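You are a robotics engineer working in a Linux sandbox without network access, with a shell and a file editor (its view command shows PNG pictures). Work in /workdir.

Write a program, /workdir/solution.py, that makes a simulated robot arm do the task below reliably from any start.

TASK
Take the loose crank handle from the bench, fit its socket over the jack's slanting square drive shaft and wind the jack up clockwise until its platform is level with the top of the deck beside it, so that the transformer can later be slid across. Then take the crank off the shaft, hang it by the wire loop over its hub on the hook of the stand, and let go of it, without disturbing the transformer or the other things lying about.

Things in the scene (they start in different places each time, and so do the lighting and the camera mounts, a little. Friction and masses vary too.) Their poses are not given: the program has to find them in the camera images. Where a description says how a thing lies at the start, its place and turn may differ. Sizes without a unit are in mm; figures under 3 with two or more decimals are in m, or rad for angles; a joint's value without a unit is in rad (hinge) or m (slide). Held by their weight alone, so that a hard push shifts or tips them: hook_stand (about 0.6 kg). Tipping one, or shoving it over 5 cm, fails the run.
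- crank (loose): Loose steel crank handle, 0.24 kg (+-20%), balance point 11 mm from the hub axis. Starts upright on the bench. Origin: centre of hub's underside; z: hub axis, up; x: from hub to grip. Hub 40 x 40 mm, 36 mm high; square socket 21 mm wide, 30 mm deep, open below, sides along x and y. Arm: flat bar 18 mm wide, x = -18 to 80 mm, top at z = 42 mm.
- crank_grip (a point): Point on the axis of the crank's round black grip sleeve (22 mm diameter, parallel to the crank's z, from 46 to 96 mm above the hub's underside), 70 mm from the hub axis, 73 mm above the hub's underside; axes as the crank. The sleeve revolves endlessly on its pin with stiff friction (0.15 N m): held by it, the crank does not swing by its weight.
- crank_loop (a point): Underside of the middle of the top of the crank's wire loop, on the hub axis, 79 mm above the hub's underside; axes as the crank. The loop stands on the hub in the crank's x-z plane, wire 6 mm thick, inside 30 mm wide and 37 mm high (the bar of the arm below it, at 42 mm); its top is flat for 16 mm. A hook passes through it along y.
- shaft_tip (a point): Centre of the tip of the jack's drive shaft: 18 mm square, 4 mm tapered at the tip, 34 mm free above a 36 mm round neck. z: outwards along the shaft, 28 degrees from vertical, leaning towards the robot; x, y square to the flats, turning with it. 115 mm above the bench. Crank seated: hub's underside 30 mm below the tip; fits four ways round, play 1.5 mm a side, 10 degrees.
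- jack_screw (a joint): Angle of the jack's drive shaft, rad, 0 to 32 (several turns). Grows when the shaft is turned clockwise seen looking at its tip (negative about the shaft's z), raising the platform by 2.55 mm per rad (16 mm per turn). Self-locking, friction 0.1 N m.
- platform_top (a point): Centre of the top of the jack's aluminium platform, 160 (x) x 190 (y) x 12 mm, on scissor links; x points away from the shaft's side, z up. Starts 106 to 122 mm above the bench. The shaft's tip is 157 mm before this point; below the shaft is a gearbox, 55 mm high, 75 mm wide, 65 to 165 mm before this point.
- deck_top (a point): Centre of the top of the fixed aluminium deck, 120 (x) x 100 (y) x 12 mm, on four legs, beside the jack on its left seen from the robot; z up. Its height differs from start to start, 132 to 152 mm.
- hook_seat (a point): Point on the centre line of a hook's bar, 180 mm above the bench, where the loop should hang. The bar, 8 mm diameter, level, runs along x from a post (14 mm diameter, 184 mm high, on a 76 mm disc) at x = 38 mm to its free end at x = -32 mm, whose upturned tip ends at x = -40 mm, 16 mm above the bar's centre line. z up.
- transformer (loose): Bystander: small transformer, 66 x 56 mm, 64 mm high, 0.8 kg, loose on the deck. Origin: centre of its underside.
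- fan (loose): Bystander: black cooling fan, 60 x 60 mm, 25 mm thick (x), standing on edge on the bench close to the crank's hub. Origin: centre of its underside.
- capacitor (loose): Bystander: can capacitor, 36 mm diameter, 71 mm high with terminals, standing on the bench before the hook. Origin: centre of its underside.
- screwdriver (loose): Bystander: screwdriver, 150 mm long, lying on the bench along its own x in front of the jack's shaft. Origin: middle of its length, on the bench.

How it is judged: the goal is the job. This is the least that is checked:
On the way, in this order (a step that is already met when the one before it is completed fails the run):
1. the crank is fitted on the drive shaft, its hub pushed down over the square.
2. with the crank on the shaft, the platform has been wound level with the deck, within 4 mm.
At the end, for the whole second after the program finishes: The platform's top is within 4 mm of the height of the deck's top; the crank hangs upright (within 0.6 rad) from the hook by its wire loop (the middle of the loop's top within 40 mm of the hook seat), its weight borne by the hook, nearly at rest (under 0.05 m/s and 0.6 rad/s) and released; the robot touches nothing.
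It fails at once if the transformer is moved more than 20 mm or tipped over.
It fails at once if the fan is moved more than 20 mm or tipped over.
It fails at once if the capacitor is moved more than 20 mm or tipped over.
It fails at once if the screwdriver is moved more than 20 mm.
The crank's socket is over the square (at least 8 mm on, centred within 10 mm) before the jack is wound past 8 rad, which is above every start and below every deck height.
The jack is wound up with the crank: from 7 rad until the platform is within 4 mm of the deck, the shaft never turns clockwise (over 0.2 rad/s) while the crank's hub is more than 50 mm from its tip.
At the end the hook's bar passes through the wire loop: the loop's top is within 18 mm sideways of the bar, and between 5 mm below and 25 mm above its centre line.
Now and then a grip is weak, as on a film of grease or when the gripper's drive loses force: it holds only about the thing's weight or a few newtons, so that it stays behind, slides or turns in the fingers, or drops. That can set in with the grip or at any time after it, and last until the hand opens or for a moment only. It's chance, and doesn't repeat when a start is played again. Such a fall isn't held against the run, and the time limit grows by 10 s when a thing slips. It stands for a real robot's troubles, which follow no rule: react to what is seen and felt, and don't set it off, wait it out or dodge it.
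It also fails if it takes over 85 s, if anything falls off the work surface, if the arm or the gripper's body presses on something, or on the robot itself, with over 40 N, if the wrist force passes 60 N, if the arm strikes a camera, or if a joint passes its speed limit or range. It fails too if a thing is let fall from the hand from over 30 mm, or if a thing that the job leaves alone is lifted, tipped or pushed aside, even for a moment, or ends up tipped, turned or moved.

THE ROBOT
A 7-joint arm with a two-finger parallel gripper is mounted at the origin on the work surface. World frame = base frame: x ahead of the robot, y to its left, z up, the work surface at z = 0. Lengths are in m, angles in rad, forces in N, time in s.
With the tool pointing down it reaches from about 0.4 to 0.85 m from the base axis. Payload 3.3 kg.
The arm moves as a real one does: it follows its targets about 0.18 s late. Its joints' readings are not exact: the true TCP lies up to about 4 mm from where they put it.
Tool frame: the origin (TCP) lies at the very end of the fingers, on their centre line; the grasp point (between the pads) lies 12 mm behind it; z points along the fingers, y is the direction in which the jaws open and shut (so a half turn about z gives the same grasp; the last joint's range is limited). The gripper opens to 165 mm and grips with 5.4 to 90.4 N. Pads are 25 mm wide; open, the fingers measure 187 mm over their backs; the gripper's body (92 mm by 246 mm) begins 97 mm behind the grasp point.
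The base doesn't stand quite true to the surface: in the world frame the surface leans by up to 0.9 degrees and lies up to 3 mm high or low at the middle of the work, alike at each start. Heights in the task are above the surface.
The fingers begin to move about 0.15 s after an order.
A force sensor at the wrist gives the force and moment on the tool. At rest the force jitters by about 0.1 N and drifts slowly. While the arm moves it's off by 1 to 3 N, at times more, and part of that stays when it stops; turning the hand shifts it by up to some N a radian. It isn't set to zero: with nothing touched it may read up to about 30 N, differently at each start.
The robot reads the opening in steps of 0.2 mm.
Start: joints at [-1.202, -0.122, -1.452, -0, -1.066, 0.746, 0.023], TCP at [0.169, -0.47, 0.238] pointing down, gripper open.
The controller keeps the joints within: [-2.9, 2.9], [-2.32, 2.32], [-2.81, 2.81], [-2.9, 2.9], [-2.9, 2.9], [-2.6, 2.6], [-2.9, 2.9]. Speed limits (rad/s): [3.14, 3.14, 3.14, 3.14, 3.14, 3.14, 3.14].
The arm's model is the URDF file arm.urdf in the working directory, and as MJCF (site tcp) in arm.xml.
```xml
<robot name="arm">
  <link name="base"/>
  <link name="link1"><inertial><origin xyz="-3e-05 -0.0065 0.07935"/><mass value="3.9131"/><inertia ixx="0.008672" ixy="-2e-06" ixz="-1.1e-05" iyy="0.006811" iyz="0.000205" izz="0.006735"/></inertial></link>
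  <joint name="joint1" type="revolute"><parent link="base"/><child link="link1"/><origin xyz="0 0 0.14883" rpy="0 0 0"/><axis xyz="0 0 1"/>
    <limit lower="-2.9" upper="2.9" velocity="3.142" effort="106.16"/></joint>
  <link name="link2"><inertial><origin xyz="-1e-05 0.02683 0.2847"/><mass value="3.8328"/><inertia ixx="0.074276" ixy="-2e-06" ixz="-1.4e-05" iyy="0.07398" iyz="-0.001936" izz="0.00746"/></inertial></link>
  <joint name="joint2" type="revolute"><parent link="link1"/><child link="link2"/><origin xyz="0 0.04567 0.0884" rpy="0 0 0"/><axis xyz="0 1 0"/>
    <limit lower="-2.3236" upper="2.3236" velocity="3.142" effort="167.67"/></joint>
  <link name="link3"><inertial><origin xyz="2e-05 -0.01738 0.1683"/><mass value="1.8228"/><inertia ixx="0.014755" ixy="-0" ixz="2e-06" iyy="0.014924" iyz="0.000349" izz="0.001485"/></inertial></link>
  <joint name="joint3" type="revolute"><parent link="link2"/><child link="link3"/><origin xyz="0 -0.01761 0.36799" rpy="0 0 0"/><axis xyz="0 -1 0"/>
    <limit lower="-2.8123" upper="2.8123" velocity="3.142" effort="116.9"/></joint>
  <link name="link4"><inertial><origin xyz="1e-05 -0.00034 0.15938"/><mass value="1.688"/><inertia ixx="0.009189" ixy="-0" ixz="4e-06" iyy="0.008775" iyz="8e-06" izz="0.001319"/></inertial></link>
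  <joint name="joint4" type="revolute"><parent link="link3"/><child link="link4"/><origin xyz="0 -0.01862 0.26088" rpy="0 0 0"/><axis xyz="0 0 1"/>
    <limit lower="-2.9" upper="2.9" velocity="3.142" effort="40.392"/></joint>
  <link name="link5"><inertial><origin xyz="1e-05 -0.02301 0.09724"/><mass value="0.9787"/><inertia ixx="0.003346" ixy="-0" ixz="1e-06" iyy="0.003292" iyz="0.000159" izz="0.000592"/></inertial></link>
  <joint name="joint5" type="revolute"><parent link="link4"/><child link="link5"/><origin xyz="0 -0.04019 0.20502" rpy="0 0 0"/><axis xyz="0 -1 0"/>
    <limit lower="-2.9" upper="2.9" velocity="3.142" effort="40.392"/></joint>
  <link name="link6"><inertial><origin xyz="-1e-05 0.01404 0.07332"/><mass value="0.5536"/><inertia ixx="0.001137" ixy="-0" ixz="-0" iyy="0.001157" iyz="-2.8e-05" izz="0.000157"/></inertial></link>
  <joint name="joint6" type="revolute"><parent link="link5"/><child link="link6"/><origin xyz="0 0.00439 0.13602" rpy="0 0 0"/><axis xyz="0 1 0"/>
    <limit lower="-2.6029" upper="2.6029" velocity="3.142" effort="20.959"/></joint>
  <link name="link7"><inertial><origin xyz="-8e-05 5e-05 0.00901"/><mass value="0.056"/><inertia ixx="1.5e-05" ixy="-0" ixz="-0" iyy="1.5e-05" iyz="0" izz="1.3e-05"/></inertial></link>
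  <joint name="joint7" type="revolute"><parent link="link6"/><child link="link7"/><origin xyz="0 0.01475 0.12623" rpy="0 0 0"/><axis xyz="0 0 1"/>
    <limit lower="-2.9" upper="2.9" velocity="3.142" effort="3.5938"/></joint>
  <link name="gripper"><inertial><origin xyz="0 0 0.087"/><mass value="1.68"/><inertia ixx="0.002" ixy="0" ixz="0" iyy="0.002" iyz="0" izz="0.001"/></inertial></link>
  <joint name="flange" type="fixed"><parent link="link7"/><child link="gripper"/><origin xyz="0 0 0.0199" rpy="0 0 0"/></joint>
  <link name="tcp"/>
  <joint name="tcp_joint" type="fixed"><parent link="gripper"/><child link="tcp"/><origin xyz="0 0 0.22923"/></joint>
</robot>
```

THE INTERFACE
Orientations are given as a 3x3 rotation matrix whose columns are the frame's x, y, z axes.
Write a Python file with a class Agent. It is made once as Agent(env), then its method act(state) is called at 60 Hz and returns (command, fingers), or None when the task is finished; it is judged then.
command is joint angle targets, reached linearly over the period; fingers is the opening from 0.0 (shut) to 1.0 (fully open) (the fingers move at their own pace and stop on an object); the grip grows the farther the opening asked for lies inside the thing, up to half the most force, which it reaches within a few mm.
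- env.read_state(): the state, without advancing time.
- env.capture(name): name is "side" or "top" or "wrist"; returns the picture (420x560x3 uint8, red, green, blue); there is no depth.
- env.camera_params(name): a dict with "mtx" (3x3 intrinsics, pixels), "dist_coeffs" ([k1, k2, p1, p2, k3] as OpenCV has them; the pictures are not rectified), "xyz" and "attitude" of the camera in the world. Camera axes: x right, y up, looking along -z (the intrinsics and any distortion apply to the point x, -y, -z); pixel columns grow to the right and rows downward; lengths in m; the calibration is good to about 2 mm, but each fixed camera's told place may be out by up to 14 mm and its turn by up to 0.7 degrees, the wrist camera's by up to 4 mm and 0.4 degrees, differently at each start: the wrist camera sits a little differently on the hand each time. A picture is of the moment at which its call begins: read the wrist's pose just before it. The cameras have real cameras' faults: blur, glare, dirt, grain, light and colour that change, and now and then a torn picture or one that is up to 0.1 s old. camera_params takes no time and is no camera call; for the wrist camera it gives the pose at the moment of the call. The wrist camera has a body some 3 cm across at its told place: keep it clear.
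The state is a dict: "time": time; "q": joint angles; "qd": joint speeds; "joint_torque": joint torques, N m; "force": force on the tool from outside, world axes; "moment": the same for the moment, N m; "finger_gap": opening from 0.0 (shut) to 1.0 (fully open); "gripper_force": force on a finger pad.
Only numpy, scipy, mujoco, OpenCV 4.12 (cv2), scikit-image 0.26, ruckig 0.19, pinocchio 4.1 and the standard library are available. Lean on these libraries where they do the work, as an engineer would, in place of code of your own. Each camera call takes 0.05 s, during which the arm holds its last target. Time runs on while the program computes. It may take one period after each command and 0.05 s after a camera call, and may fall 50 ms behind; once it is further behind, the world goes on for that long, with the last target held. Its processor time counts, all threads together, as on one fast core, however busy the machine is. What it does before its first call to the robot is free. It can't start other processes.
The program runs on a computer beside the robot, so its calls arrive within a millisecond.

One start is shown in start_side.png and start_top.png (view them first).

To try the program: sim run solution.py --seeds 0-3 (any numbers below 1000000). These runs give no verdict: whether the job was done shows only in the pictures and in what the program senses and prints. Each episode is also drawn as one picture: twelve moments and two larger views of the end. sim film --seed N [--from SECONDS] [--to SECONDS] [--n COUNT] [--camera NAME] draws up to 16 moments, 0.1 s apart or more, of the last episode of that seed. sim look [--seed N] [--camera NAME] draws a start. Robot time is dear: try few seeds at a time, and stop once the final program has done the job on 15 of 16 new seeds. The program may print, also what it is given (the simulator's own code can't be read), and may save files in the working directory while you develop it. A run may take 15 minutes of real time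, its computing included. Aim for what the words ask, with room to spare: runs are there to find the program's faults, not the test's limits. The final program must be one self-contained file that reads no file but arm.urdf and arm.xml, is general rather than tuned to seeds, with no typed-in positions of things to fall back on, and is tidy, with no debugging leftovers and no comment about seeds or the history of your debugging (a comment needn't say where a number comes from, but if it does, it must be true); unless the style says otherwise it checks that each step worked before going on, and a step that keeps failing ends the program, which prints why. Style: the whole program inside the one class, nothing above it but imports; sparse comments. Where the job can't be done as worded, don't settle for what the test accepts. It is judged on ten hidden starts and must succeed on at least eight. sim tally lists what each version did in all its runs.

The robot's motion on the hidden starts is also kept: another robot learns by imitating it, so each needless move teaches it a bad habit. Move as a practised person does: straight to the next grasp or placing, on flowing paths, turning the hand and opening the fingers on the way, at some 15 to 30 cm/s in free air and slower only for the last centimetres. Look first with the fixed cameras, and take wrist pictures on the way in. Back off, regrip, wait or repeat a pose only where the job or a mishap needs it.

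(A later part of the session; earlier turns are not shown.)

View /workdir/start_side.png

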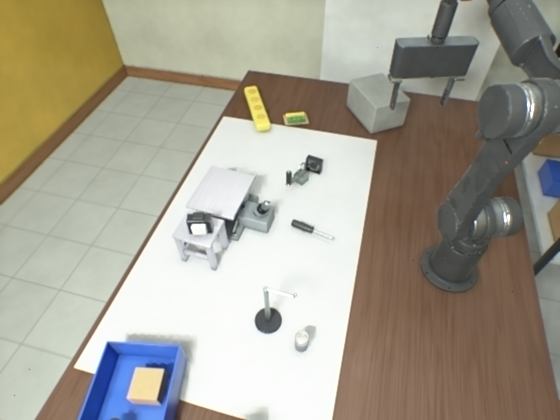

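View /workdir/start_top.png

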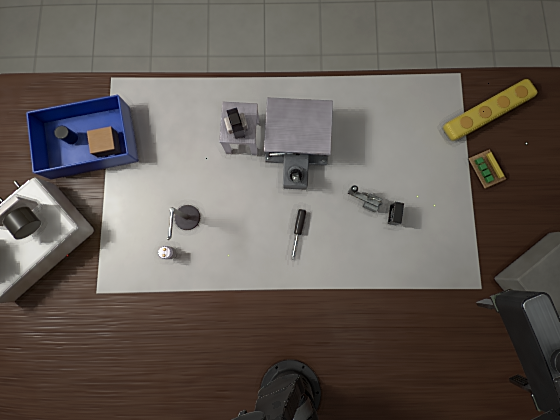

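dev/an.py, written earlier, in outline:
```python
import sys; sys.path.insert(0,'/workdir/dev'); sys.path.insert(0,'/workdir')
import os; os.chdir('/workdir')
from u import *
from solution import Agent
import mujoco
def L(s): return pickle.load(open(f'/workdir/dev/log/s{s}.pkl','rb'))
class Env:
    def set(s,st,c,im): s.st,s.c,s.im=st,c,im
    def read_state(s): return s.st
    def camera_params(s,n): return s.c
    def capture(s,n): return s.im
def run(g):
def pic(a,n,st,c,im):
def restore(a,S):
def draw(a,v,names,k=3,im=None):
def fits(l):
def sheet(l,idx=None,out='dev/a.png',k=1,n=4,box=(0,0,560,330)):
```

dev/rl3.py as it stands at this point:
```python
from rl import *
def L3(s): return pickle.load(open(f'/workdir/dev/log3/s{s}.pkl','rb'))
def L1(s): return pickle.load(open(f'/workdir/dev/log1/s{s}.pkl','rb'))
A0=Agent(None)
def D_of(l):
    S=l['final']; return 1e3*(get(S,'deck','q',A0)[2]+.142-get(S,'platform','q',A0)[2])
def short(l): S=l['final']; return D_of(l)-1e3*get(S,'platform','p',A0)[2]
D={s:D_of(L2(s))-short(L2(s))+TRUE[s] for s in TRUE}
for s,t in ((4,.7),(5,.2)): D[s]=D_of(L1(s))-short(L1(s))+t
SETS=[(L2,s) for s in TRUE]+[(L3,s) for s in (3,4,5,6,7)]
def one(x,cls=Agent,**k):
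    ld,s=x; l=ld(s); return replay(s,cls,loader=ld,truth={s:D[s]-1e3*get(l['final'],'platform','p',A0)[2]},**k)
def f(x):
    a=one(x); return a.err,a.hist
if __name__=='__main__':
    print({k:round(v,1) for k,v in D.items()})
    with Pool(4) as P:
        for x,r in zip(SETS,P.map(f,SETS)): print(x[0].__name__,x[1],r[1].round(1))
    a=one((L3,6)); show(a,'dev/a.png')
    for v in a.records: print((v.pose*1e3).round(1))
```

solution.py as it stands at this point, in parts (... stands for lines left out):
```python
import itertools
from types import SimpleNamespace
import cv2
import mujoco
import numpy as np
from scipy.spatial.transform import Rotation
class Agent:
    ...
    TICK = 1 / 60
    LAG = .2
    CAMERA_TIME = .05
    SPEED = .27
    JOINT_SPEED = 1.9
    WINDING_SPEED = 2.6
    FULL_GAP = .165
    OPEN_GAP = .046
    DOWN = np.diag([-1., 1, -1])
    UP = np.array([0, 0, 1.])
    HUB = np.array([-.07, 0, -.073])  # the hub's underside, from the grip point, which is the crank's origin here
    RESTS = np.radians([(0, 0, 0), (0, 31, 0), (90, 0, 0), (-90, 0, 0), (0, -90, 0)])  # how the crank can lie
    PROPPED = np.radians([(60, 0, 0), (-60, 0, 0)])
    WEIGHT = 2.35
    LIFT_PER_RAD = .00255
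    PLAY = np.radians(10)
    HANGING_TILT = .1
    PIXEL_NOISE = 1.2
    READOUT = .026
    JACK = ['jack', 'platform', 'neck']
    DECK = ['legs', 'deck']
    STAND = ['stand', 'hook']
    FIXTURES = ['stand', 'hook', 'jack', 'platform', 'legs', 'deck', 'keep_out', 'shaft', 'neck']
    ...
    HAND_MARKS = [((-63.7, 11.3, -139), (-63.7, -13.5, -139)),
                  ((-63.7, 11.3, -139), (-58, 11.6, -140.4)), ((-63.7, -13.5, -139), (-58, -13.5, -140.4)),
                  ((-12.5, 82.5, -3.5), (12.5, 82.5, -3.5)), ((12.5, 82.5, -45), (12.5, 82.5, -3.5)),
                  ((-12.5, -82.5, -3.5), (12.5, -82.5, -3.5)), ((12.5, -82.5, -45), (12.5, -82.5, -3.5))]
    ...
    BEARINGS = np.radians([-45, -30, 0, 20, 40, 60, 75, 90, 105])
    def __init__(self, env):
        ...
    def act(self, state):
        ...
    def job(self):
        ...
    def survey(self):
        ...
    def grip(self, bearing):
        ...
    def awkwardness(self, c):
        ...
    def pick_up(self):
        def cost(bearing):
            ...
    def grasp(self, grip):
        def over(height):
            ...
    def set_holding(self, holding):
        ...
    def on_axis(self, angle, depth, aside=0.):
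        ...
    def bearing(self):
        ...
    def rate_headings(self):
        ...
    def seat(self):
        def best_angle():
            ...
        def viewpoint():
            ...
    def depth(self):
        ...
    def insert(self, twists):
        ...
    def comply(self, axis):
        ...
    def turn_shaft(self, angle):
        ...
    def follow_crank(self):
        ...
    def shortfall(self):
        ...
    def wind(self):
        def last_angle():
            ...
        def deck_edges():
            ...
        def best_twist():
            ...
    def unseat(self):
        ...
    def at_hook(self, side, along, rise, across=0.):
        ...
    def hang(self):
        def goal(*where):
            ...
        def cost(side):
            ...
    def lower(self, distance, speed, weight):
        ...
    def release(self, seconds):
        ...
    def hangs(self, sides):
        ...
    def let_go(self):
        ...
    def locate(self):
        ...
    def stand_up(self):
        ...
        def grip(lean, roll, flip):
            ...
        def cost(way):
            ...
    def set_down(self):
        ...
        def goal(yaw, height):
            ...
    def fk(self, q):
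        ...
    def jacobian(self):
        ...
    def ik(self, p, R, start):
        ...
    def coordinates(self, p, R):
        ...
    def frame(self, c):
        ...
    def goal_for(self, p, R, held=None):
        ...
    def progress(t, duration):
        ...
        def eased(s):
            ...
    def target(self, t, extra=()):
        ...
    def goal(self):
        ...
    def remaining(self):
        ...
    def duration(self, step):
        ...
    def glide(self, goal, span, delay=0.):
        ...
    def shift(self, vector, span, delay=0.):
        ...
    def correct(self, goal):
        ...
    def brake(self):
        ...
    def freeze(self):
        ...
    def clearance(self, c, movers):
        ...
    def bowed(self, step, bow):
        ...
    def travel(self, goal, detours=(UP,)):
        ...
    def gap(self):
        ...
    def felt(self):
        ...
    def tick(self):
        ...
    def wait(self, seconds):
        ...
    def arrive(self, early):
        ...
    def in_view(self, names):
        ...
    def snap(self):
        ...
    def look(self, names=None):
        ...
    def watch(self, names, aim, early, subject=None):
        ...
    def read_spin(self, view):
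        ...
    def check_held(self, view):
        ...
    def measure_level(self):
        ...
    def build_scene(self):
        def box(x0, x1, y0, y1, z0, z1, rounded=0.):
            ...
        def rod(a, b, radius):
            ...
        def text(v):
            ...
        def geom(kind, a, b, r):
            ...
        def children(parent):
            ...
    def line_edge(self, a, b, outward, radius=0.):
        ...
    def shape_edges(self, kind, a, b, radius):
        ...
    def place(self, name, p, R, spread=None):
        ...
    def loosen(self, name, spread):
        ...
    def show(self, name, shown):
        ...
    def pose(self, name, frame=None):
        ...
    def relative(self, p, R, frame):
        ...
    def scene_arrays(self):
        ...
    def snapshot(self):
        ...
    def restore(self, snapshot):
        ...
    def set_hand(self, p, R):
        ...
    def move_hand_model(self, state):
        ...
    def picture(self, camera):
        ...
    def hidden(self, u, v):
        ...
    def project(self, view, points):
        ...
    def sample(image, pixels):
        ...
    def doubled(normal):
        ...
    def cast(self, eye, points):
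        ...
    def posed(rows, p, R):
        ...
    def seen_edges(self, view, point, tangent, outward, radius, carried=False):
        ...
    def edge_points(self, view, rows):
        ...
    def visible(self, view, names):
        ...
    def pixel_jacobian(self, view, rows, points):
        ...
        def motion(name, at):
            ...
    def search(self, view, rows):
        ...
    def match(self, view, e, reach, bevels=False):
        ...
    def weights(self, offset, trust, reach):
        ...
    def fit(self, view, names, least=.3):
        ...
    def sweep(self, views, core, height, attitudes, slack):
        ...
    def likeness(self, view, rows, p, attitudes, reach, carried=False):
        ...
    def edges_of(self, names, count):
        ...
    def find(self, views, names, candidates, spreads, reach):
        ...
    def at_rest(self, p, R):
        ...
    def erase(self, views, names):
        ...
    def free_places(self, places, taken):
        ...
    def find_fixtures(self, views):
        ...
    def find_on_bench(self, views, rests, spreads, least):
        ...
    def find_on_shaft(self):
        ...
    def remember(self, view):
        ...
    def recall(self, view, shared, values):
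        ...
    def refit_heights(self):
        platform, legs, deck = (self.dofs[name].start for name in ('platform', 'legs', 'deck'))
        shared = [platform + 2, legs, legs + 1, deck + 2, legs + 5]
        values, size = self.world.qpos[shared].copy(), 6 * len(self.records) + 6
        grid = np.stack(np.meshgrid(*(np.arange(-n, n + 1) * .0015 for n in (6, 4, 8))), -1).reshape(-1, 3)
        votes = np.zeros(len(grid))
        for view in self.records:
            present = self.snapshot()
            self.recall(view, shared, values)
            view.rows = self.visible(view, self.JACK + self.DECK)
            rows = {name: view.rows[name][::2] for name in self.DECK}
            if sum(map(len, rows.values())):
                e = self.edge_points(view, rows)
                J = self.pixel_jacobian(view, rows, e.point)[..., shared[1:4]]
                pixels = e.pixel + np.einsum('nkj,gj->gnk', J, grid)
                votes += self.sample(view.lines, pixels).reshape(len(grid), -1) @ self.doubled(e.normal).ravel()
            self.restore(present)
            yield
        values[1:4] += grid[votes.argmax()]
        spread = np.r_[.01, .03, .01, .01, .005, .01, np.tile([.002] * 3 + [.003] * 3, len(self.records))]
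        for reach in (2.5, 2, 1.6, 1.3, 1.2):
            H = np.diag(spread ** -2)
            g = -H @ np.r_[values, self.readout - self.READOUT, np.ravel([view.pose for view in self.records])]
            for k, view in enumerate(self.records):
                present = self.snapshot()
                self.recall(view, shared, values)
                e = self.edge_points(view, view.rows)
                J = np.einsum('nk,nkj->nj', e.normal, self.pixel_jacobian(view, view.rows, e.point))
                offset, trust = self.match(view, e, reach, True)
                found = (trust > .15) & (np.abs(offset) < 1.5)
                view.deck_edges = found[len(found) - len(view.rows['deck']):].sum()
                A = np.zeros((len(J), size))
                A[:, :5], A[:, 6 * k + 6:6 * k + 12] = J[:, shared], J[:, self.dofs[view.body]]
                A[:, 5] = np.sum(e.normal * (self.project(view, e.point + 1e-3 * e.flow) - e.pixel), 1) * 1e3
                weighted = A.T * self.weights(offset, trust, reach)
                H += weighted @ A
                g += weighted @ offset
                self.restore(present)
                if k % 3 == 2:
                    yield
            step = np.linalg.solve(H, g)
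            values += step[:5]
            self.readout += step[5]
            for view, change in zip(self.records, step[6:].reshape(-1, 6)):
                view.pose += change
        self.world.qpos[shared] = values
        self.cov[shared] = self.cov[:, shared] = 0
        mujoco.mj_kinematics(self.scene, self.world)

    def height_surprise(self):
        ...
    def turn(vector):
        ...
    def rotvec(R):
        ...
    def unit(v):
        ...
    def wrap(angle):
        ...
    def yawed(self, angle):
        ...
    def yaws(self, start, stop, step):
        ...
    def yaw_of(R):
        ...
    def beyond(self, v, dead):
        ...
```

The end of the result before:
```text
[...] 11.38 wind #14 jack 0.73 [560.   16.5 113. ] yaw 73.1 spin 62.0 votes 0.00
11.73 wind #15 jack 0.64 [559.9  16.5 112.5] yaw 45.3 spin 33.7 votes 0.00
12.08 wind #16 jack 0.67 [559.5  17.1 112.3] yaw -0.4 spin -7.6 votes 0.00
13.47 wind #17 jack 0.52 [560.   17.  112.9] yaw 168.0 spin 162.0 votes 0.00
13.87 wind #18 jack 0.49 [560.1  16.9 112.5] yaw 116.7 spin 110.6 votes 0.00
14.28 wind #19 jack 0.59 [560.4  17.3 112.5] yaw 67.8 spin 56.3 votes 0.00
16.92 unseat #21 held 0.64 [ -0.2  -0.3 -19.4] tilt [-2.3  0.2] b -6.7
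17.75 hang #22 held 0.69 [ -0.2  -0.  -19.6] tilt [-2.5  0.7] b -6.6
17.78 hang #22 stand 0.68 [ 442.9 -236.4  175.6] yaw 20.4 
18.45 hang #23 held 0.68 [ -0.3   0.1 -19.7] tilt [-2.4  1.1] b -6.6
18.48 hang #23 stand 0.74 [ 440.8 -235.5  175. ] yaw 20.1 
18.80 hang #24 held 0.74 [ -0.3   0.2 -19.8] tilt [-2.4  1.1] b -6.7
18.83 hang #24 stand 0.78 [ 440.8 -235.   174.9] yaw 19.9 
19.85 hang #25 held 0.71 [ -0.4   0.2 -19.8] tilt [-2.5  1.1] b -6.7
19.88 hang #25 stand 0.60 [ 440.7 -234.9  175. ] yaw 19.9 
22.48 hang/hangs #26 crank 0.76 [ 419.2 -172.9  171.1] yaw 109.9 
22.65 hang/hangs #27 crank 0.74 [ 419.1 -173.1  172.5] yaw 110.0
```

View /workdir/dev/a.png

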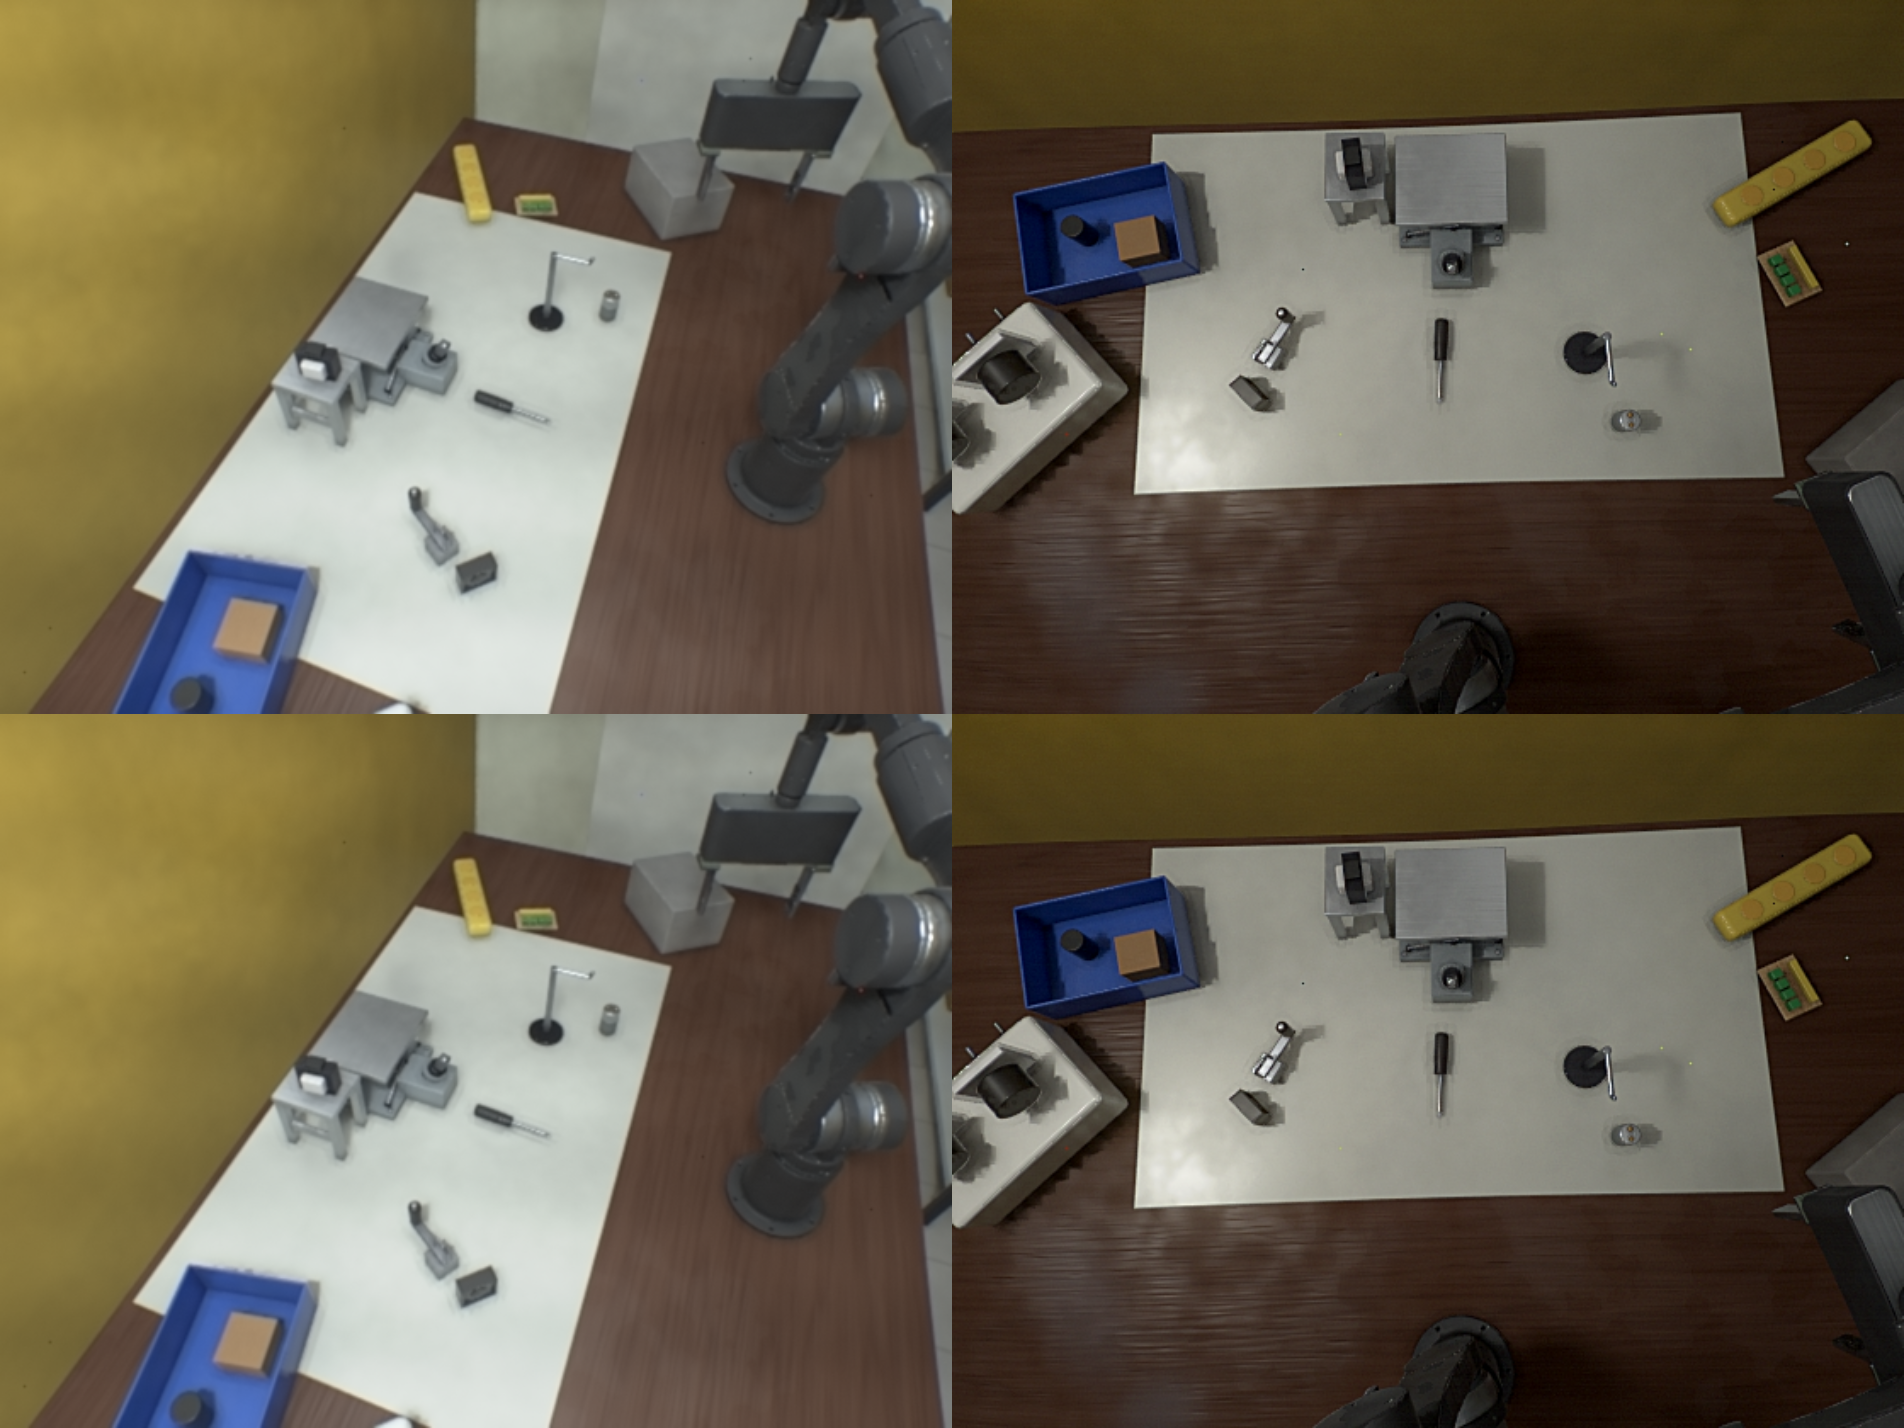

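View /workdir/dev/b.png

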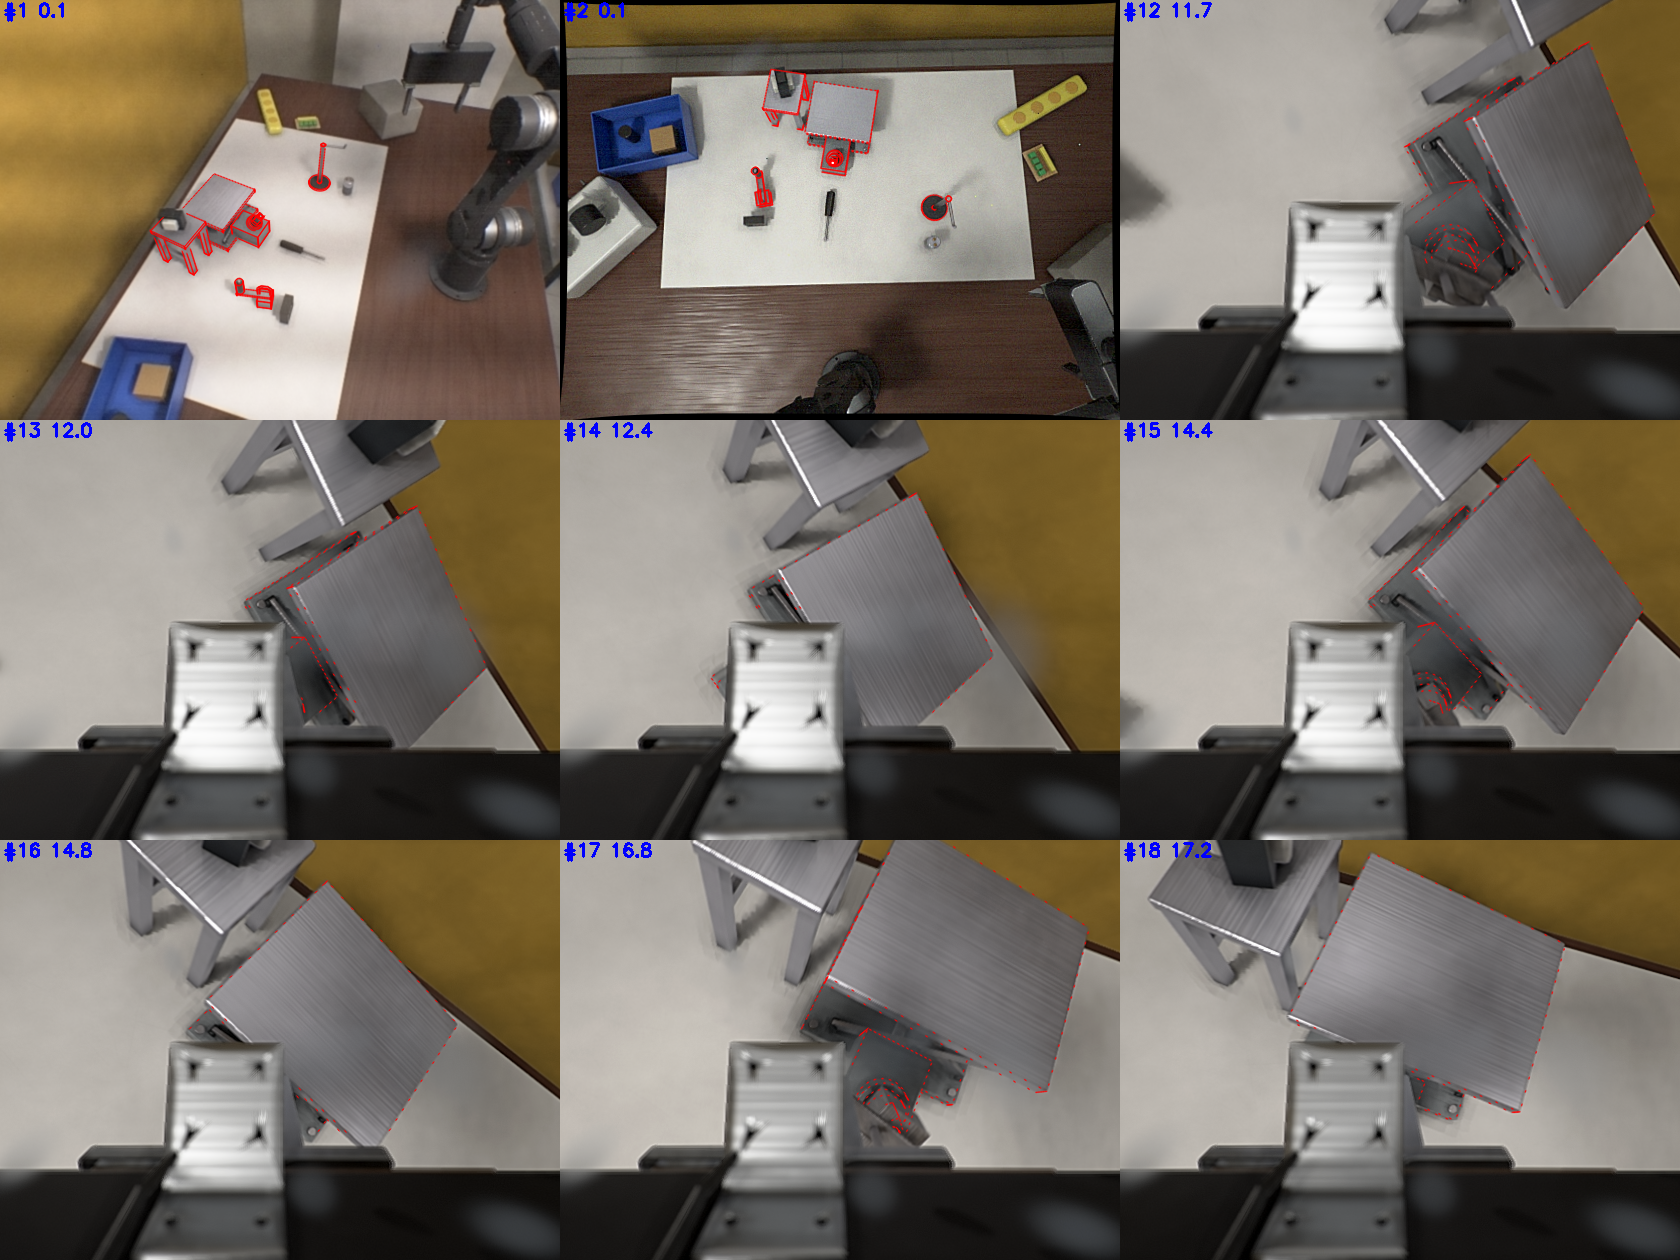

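```bash
cd /workdir/dev && cp log/s1[345].pkl log5/ && OPENBLAS_NUM_THREADS=1 python - <<'E'
from an import *
a=Agent(Env())
for s in (103,102,107,101):
    l=L(s); restore(a,l['final']); tip,ax=a.pose('neck'); t0=[t for t,n in l['notes'] if n=='unseat'][0]; print(s)
    for k in [k for k in l['ticks'] if t0-.6<k['time']<t0+1.5][::5]:
        p,R=a.fk(k['q']); r=ax.T@(p-tip); u=a.unit(r*[1,1,0]); B=np.array([u,np.cross([0,0,1],u),[0,0,1]])
        print('%.2f'%(k['time']-t0),'r %.1f ang %.1f z %.1f'%(np.hypot(*r[:2])*1e3,np.degrees(np.arctan2(r[1],r[0])),r[2]*1e3),'F(rad,tan,ax)',(B@ax.T@k['felt']).round(1),'M',(B@ax.T@k['moment']).round(2))
E
```

```bash
cd /workdir/dev && cat > votes.py <<'E'
from rl3 import *
def L5(s): return pickle.load(open(f'/workdir/dev/log5/s{s}.pkl','rb'))
T5={13:-.4,14:-.7,15:-.9,100:-.7,101:-.7,102:1.,103:-.2,104:-.5,105:-.4,107:-.1}
for s,t in T5.items(): D[s]=D_of(L5(s))-short(L5(s))+t
SETS+=[(L5,s) for s in T5]
G=lambda im,s:cv2.GaussianBlur(im,(0,0),s)
def strong(v,k):
    gx,gy=cv2.split(v.gradient); P=gx*gx+gy*gy; soft=1/(P+k*v.floor); return cv2.merge([(gx*gx-gy*gy)*soft,2*gx*gy*soft])
def local(v,k):
    gx,gy=cv2.split(v.gradient); P=gx*gx+gy*gy; soft=1/(P+v.floor+k*G(P,4)); return cv2.merge([(gx*gx-gy*gy)*soft,2*gx*gy*soft])
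MAPS={'lines':lambda v:v.lines,'b1':lambda v:G(v.lines,1),'dog':lambda v:G(v.lines,1)-G(v.lines,4),'str4':lambda v:G(strong(v,4),1),'str4dog':lambda v:G(strong(v,4),1)-G(strong(v,4),5),'str12':lambda v:G(strong(v,12),1.),'loc':lambda v:G(local(v,1),1)}
def f(x):
    a=one(x); out={}
    platform,legs,deck=(a.dofs[n].start for n in('platform','legs','deck')); shared=[platform+2,legs,legs+1,deck+2,legs+5]
    values=a.world.qpos[shared].copy(); 
    grid=np.stack(np.meshgrid(*(np.arange(-n,n+1)*.0015 for n in(6,4,11)),indexing='ij'),-1); sh=grid.shape[:3]; grid=grid.reshape(-1,3); z=np.arange(-11,12)*1.5
    for name,m in MAPS.items():
        V=[]
        for v in a.records:
            a.recall(v,shared,values); rows={n:v.rows[n][::2] for n in a.DECK}; e=a.edge_points(v,rows)
            px=e.pixel+np.einsum('nkj,gj->gnk',a.pixel_jacobian(v,rows,e.point)[...,shared[1:4]],grid)
            V.append((a.sample(m(v),px).reshape(len(grid),-1)@a.doubled(e.normal).ravel()).reshape(sh))
        C=np.cumsum(V,0).max((1,2)); out[name]=[(c[np.abs(z)<3.1].max()-c[np.abs(z)>5.9].max())/c.max() for c in C[[1,2,4,-1]]]
    return a.err,out
if __name__=='__main__':
    with Pool(4) as P: R=P.map(f,SETS)
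    print(np.round([r[0] for r in R],1))
    for n in MAPS:
        M=np.array([r[1][n] for r in R]); print('%-8s'%n,'min',M.min(0).round(2),'p20',np.percentile(M,20,0).round(2),'median',np.median(M,0).round(2),'worst',[SETS[i][1] for i in M.argmin(0)])
E
OPENBLAS_NUM_THREADS=1 python votes.py
```

```text
103
-0.58 r 73.6 ang -127.4 z 27.7 F(rad,tan,ax) [-1.8  4.6 -7.9] M [ 0.48 -0.14 -0.36]
-0.50 r 73.3 ang -137.5 z 27.6 F(rad,tan,ax) [-0.7  4.7 -5.2] M [ 0.54 -0.63 -0.36]
-0.42 r 73.0 ang -147.4 z 27.4 F(rad,tan,ax) [ 1.5  4.4 -2.6] M [ 0.54 -1.08 -0.37]
-0.33 r 72.6 ang -156.3 z 27.2 F(rad,tan,ax) [2.1 4.4 0.2] M [ 0.59 -1.38 -0.37]
-0.25 r 72.3 ang -164.2 z 27.0 F(rad,tan,ax) [2.7 3.8 2.5] M [ 0.6  -1.55 -0.39]
-0.17 r 71.9 ang -170.9 z 26.9 F(rad,tan,ax) [3.9 2.9 3.7] M [ 0.64 -1.65 -0.37]
-0.08 r 71.6 ang -176.6 z 26.7 F(rad,tan,ax) [4.2 3.3 4.6] M [ 0.67 -1.7  -0.39]
0.00 r 71.3 ang 179.0 z 26.7 F(rad,tan,ax) [3.3 3.9 4.3] M [ 0.7  -1.72 -0.39]
0.13 r 71.0 ang 174.6 z 26.6 F(rad,tan,ax) [3.2 3.2 4.3] M [ 0.71 -1.63 -0.37]
0.22 r 70.9 ang 173.7 z 26.6 F(rad,tan,ax) [2.8 3.2 3.6] M [ 0.71 -1.54 -0.37]
0.30 r 70.9 ang 173.9 z 26.7 F(rad,tan,ax) [2.8 2.5 3.5] M [ 0.25 -1.57 -0.29]
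0.38 r 71.0 ang 174.1 z 26.6 F(rad,tan,ax) [3.6 1.5 4. ] M [ 0.2  -1.69 -0.31]
0.47 r 71.0 ang 174.6 z 26.5 F(rad,tan,ax) [4.  0.1 3.9] M [-0.25 -1.69 -0.21]
0.55 r 70.7 ang 175.0 z 27.1 F(rad,tan,ax) [ 2.  -0.5  0.9] M [-0.33 -1.38 -0.17]
0.63 r 69.9 ang 175.1 z 28.7 F(rad,tan,ax) [-1.7  0.6 -5.3] M [-0.05 -0.58 -0.14]
0.72 r 68.3 ang 175.7 z 31.7 F(rad,tan,ax) [ -6.6   1.7 -12.4] M [ 0.25  0.47 -0.19]
0.80 r 66.6 ang 176.8 z 37.0 F(rad,tan,ax) [ -9.6   3.3 -11.5] M [ 0.11  0.36 -0.18]
0.88 r 67.5 ang 176.1 z 45.9 F(rad,tan,ax) [-5.   0.3 -3.2] M [-0.11  0.25 -0.19]
0.97 r 67.4 ang 176.0 z 55.3 F(rad,tan,ax) [-4.3 -0.2 -3.4] M [-0.09  0.11 -0.19]
1.05 r 70.0 ang 175.7 z 64.9 F(rad,tan,ax) [-0.8  0.4 -1.2] M [-0.22 -1.07 -0.21]
1.18 r 70.9 ang 175.5 z 80.5 F(rad,tan,ax) [ 1.1 -0.3  0.5] M [-0.23 -1.   -0.21]
1.27 r 69.7 ang 175.5 z 89.2 F(rad,tan,ax) [ 0.9 -0.7  1.1] M [-0.19 -0.93 -0.22]
1.35 r 69.6 ang 175.6 z 96.1 F(rad,tan,ax) [ 0.3 -0.4  0.7] M [-0.21 -0.93 -0.2 ]
1.43 r 70.2 ang 175.7 z 101.3 F(rad,tan,ax) [-0.2  0.2  0.4] M [-0.22 -0.9  -0.23]
102
-0.60 r 67.5 ang -9.8 z 27.5 F(rad,tan,ax) [ 0.6  4.2 -1.3] M [ 0.92  1.15 -0.08]
-0.52 r 67.2 ang -21.6 z 27.5 F(rad,tan,ax) [ 1.2  4.4 -0.8] M [ 0.73  0.96 -0.1 ]
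-0.43 r 66.9 ang -32.5 z 27.6 F(rad,tan,ax) [ 0.4  4.7 -1.6] M [ 0.58  0.74 -0.1 ]
-0.35 r 66.7 ang -42.3 z 27.7 F(rad,tan,ax) [ 1.2  4.5 -2.2] M [ 0.5   0.62 -0.09]
-0.27 r 66.6 ang -50.8 z 27.7 F(rad,tan,ax) [ 1.   3.4 -3.1] M [ 0.4   0.51 -0.11]
-0.18 r 66.6 ang -58.0 z 27.8 F(rad,tan,ax) [-0.3  3.6 -3. ] M [ 0.31  0.46 -0.1 ]
-0.10 r 66.6 ang -63.9 z 27.9 F(rad,tan,ax) [-0.4  4.2 -3. ] M [ 0.28  0.41 -0.1 ]
-0.02 r 66.7 ang -68.5 z 27.9 F(rad,tan,ax) [-0.6  5.3 -3.4] M [ 0.25  0.35 -0.1 ]
0.12 r 66.7 ang -73.2 z 28.0 F(rad,tan,ax) [-1.1  4.6 -3.3] M [ 0.2   0.34 -0.11]
0.20 r 66.7 ang -74.3 z 28.0 F(rad,tan,ax) [-1.1  4.8 -3.4] M [ 0.17  0.32 -0.1 ]
0.28 r 66.7 ang -74.3 z 28.0 F(rad,tan,ax) [-0.4  4.6 -3. ] M [ 0.09  0.12 -0.08]
0.37 r 66.8 ang -74.0 z 27.6 F(rad,tan,ax) [ 1.3  3.  -0.3] M [-0.41 -0.14  0.01]
0.45 r 66.9 ang -73.7 z 27.6 F(rad,tan,ax) [ 1.   1.5 -0.5] M [-0.67 -0.02  0.07]
0.53 r 66.5 ang -73.2 z 28.2 F(rad,tan,ax) [ 0.8  0.9 -2.5] M [-0.76 -0.04  0.1 ]
0.62 r 65.8 ang -73.0 z 29.6 F(rad,tan,ax) [-0.4  1.1 -6.3] M [-0.52  0.13  0.1 ]
0.70 r 64.6 ang -73.4 z 31.8 F(rad,tan,ax) [ -3.4   3.1 -13.5] M [ 0.09  0.71 -0.01]
0.78 r 63.5 ang -73.7 z 36.6 F(rad,tan,ax) [ -2.2   2.5 -10.3] M [-0.34  0.1   0.02]
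0.87 r 64.1 ang -73.0 z 45.5 F(rad,tan,ax) [-0.6  0.3 -2. ] M [-1.03  0.42  0.14]
0.95 r 64.3 ang -72.7 z 55.3 F(rad,tan,ax) [-0.9  0.2 -1.1] M [-1.14  0.66  0.18]
1.03 r 66.0 ang -71.5 z 66.0 F(rad,tan,ax) [-0.1 -0.3 -0.7] M [-1.04  0.13  0.14]
1.17 r 67.4 ang -70.6 z 82.8 F(rad,tan,ax) [ 0.2 -1.   0. ] M [-1.06  0.18  0.12]
1.25 r 67.8 ang -70.7 z 91.4 F(rad,tan,ax) [0.4 0.1 0.6] M [-1.05  0.17  0.13]
1.33 r 67.7 ang -70.8 z 98.2 F(rad,tan,ax) [ 0.3 -0.   0.6] M [-1.03  0.2   0.14]
1.42 r 67.6 ang -71.4 z 103.3 F(rad,tan,ax) [-0.2  0.5  1. ] M [-0.99  0.19  0.12]
107
-0.58 r 70.1 ang -91.2 z 25.9 F(rad,tan,ax) [ 0.7  4.8 -1.6] M [ 0.4  -0.17 -0.09]
-0.50 r 70.1 ang -102.4 z 26.1 F(rad,tan,ax) [ 0.3  3.8 -3.9] M [ 0.38 -0.33 -0.08]
-0.42 r 70.1 ang -112.6 z 26.1 F(rad,tan,ax) [ 0.1  4.6 -5. ] M [ 0.38 -0.3  -0.08]
-0.33 r 70.0 ang -121.4 z 26.2 F(rad,tan,ax) [ 0.1  4.2 -5.2] M [ 0.39 -0.55 -0.08]
-0.25 r 69.9 ang -128.8 z 26.2 F(rad,tan,ax) [-0.7  5.2 -5.6] M [ 0.42 -0.39 -0.09]
-0.17 r 69.8 ang -135.1 z 26.3 F(rad,tan,ax) [-1.5  4.8 -5.3] M [ 0.45 -0.39 -0.1 ]
-0.08 r 69.7 ang -140.6 z 26.3 F(rad,tan,ax) [-0.5  4.3 -4.6] M [ 0.48 -0.7  -0.09]
0.00 r 69.6 ang -145.2 z 26.2 F(rad,tan,ax) [ 0.1  4.7 -3.8] M [ 0.51 -0.83 -0.1 ]
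0.13 r 69.6 ang -150.5 z 26.0 F(rad,tan,ax) [-0.1  4.7 -2.2] M [ 0.58 -0.88 -0.11]
0.22 r 69.7 ang -152.9 z 25.9 F(rad,tan,ax) [-0.5  4.2 -2.4] M [ 0.56 -0.68 -0.08]
0.30 r 69.8 ang -153.5 z 25.7 F(rad,tan,ax) [-1.   4.9 -1. ] M [ 0.69 -0.67 -0.09]
0.38 r 70.2 ang -153.7 z 25.2 F(rad,tan,ax) [0.1 3.9 0.6] M [ 0.37 -0.76 -0.05]
0.47 r 70.2 ang -153.2 z 25.1 F(rad,tan,ax) [0.1 1.9 0.9] M [-0.14 -0.81  0.07]
0.55 r 69.9 ang -152.6 z 25.8 F(rad,tan,ax) [-0.7  0.7 -1.1] M [-0.35 -0.67  0.11]
0.63 r 69.0 ang -152.5 z 27.3 F(rad,tan,ax) [-0.9  1.9 -5. ] M [ 0.06 -0.74  0.07]
0.72 r 67.2 ang -152.8 z 30.4 F(rad,tan,ax) [ -4.4   2.7 -12. ] M [ 0.42 -0.31 -0.04]
0.80 r 67.9 ang -152.5 z 36.9 F(rad,tan,ax) [-2.1  0.7 -3.6] M [-0.29 -0.42  0.13]
0.88 r 67.9 ang -152.2 z 45.4 F(rad,tan,ax) [-1.  -0.5 -1.8] M [-0.56 -0.54  0.13]
0.97 r 67.9 ang -151.8 z 55.1 F(rad,tan,ax) [-2.1 -1.  -1.3] M [-0.65 -0.77  0.12]
1.05 r 69.3 ang -149.9 z 65.6 F(rad,tan,ax) [-0.5 -0.1  0.4] M [-0.53 -0.88  0.11]
1.18 r 69.7 ang -148.3 z 81.9 F(rad,tan,ax) [0.4 0.1 0.3] M [-0.6  -0.88  0.1 ]
1.27 r 69.1 ang -148.3 z 90.1 F(rad,tan,ax) [-0.1  0.7  0.3] M [-0.55 -0.87  0.09]
1.35 r 68.9 ang -148.6 z 96.5 F(rad,tan,ax) [0.2 0.5 0.6] M [-0.56 -0.86  0.11]
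1.43 r 68.7 ang -149.6 z 101.3 F(rad,tan,ax) [-0.   1.2  1.2] M [-0.46 -0.91  0.08]
101
-0.58 r 72.3 ang 139.8 z 25.8 F(rad,tan,ax) [2.2 4.5 5.7] M [ 1.4  -1.09  0.27]
-0.50 r 72.3 ang 128.9 z 25.8 F(rad,tan,ax) [3.5 3.5 5.8] M [ 1.52 -0.92  0.24]
-0.42 r 72.2 ang 117.8 z 25.9 F(rad,tan,ax) [0.9 3.3 3.7] M [ 1.42 -0.82  0.23]
-0.33 r 72.1 ang 109.1 z 25.9 F(rad,tan,ax) [1.9 2.  3.5] M [ 1.56 -0.92  0.21]
-0.25 r 71.9 ang 101.2 z 25.9 F(rad,tan,ax) [4.9 3.3 3.8] M [ 1.57 -1.36  0.17]
-0.17 r 71.7 ang 94.0 z 26.0 F(rad,tan,ax) [4.5 3.5 4. ] M [ 1.56 -1.14  0.16]
-0.08 r 71.6 ang 88.2 z 26.0 F(rad,tan,ax) [3.7 3.4 3.3] M [ 1.6  -1.02  0.17]
0.00 r 71.4 ang 83.2 z 26.2 F(rad,tan,ax) [3.3 4.3 1. ] M [ 1.58 -1.02  0.16]
0.13 r 71.0 ang 77.5 z 26.6 F(rad,tan,ax) [ 4.4  3.1 -3. ] M [ 1.57 -1.22  0.12]
0.22 r 70.8 ang 76.1 z 26.9 F(rad,tan,ax) [ 4.9  2.8 -4.8] M [ 1.58 -1.38  0.15]
0.30 r 70.8 ang 76.0 z 27.0 F(rad,tan,ax) [ 4.2  3.1 -6.4] M [ 1.6  -1.25  0.16]
0.38 r 70.5 ang 76.3 z 27.7 F(rad,tan,ax) [ 3.   1.  -9.4] M [ 1.05 -1.31  0.25]
0.47 r 70.6 ang 76.9 z 28.6 F(rad,tan,ax) [ 3.9  0.5 -7.6] M [ 0.78 -1.29  0.35]
0.55 r 70.7 ang 77.0 z 30.3 F(rad,tan,ax) [ 3.3  0.2 -5.8] M [ 0.83 -1.06  0.32]
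0.63 r 70.7 ang 77.1 z 32.7 F(rad,tan,ax) [ 3.1 -0.3 -5.4] M [ 0.65 -1.07  0.35]
0.72 r 70.7 ang 77.7 z 36.7 F(rad,tan,ax) [ 3.5 -2.4 -4.2] M [ 0.16 -1.15  0.45]
0.80 r 70.5 ang 79.1 z 41.8 F(rad,tan,ax) [ 3.5 -2.5 -4.9] M [ 0.16 -1.16  0.48]
0.88 r 70.4 ang 79.7 z 49.2 F(rad,tan,ax) [ 3.1 -1.8 -4.3] M [ 0.15 -1.02  0.47]
0.97 r 68.9 ang 81.4 z 58.5 F(rad,tan,ax) [ 0.3  0.2 -0.6] M [1.05 0.02 0.22]
1.05 r 67.9 ang 82.4 z 68.0 F(rad,tan,ax) [-0.   1.9 -0.7] M [ 0.96 -0.04  0.24]
1.18 r 68.7 ang 81.3 z 84.2 F(rad,tan,ax) [-0.6  0.8  1. ] M [ 0.94 -0.02  0.23]
1.27 r 69.9 ang 81.1 z 92.5 F(rad,tan,ax) [-0.2  0.9 -0.1] M [ 0.89 -0.03  0.24]
1.35 r 71.3 ang 81.5 z 99.1 F(rad,tan,ax) [0.  0.6 0.6] M [ 0.91 -0.03  0.24]
1.43 r 71.8 ang 82.2 z 104.0 F(rad,tan,ax) [0.7 0.  0.5] M [ 0.86 -0.06  0.24]
```

```text
[ 0.5  0.   0.6  0.3 -0.8 -0.3 -0.   0.2 -0.3 -0.2  0.8  0.4 -0.2  1.6 -0.4  0.1  0.5  0.3  8.9  0.1 -1.3 -0.2  0.3  0.1 -0.1]
lines    min [-0.06 -0.01  0.01 -0.  ] p20 [-0.01  0.03  0.05  0.06] median [0.01 0.04 0.08 0.12] worst [107, 1, 1, 100]
b1       min [-0.01  0.    0.02 -0.01] p20 [-0.    0.02  0.05  0.07] median [0.01 0.04 0.07 0.1 ] worst [107, 1, 6, 100]
dog      min [-0.01 -0.01  0.03 -0.  ] p20 [-0.    0.02  0.07  0.1 ] median [0.01 0.06 0.11 0.16] worst [1, 1, 1, 100]
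str4     min [-0.01  0.01  0.03  0.  ] p20 [-0.    0.02  0.06  0.07] median [0.01 0.04 0.09 0.13] worst [6, 1, 6, 100]
str4dog  min [-0.01 -0.    0.03  0.02] p20 [-0.01  0.04  0.08  0.1 ] median [0.01 0.07 0.12 0.17] worst [6, 1, 1, 100]
str12    min [-0.01  0.01  0.03  0.02] p20 [-0.    0.03  0.06  0.08] median [0.01 0.04 0.09 0.13] worst [6, 1, 1, 100]
loc      min [-0.01  0.01  0.02  0.02] p20 [-0.    0.03  0.07  0.08] median [0.01 0.05 0.1  0.13] worst [6, 1, 1, 100]
```

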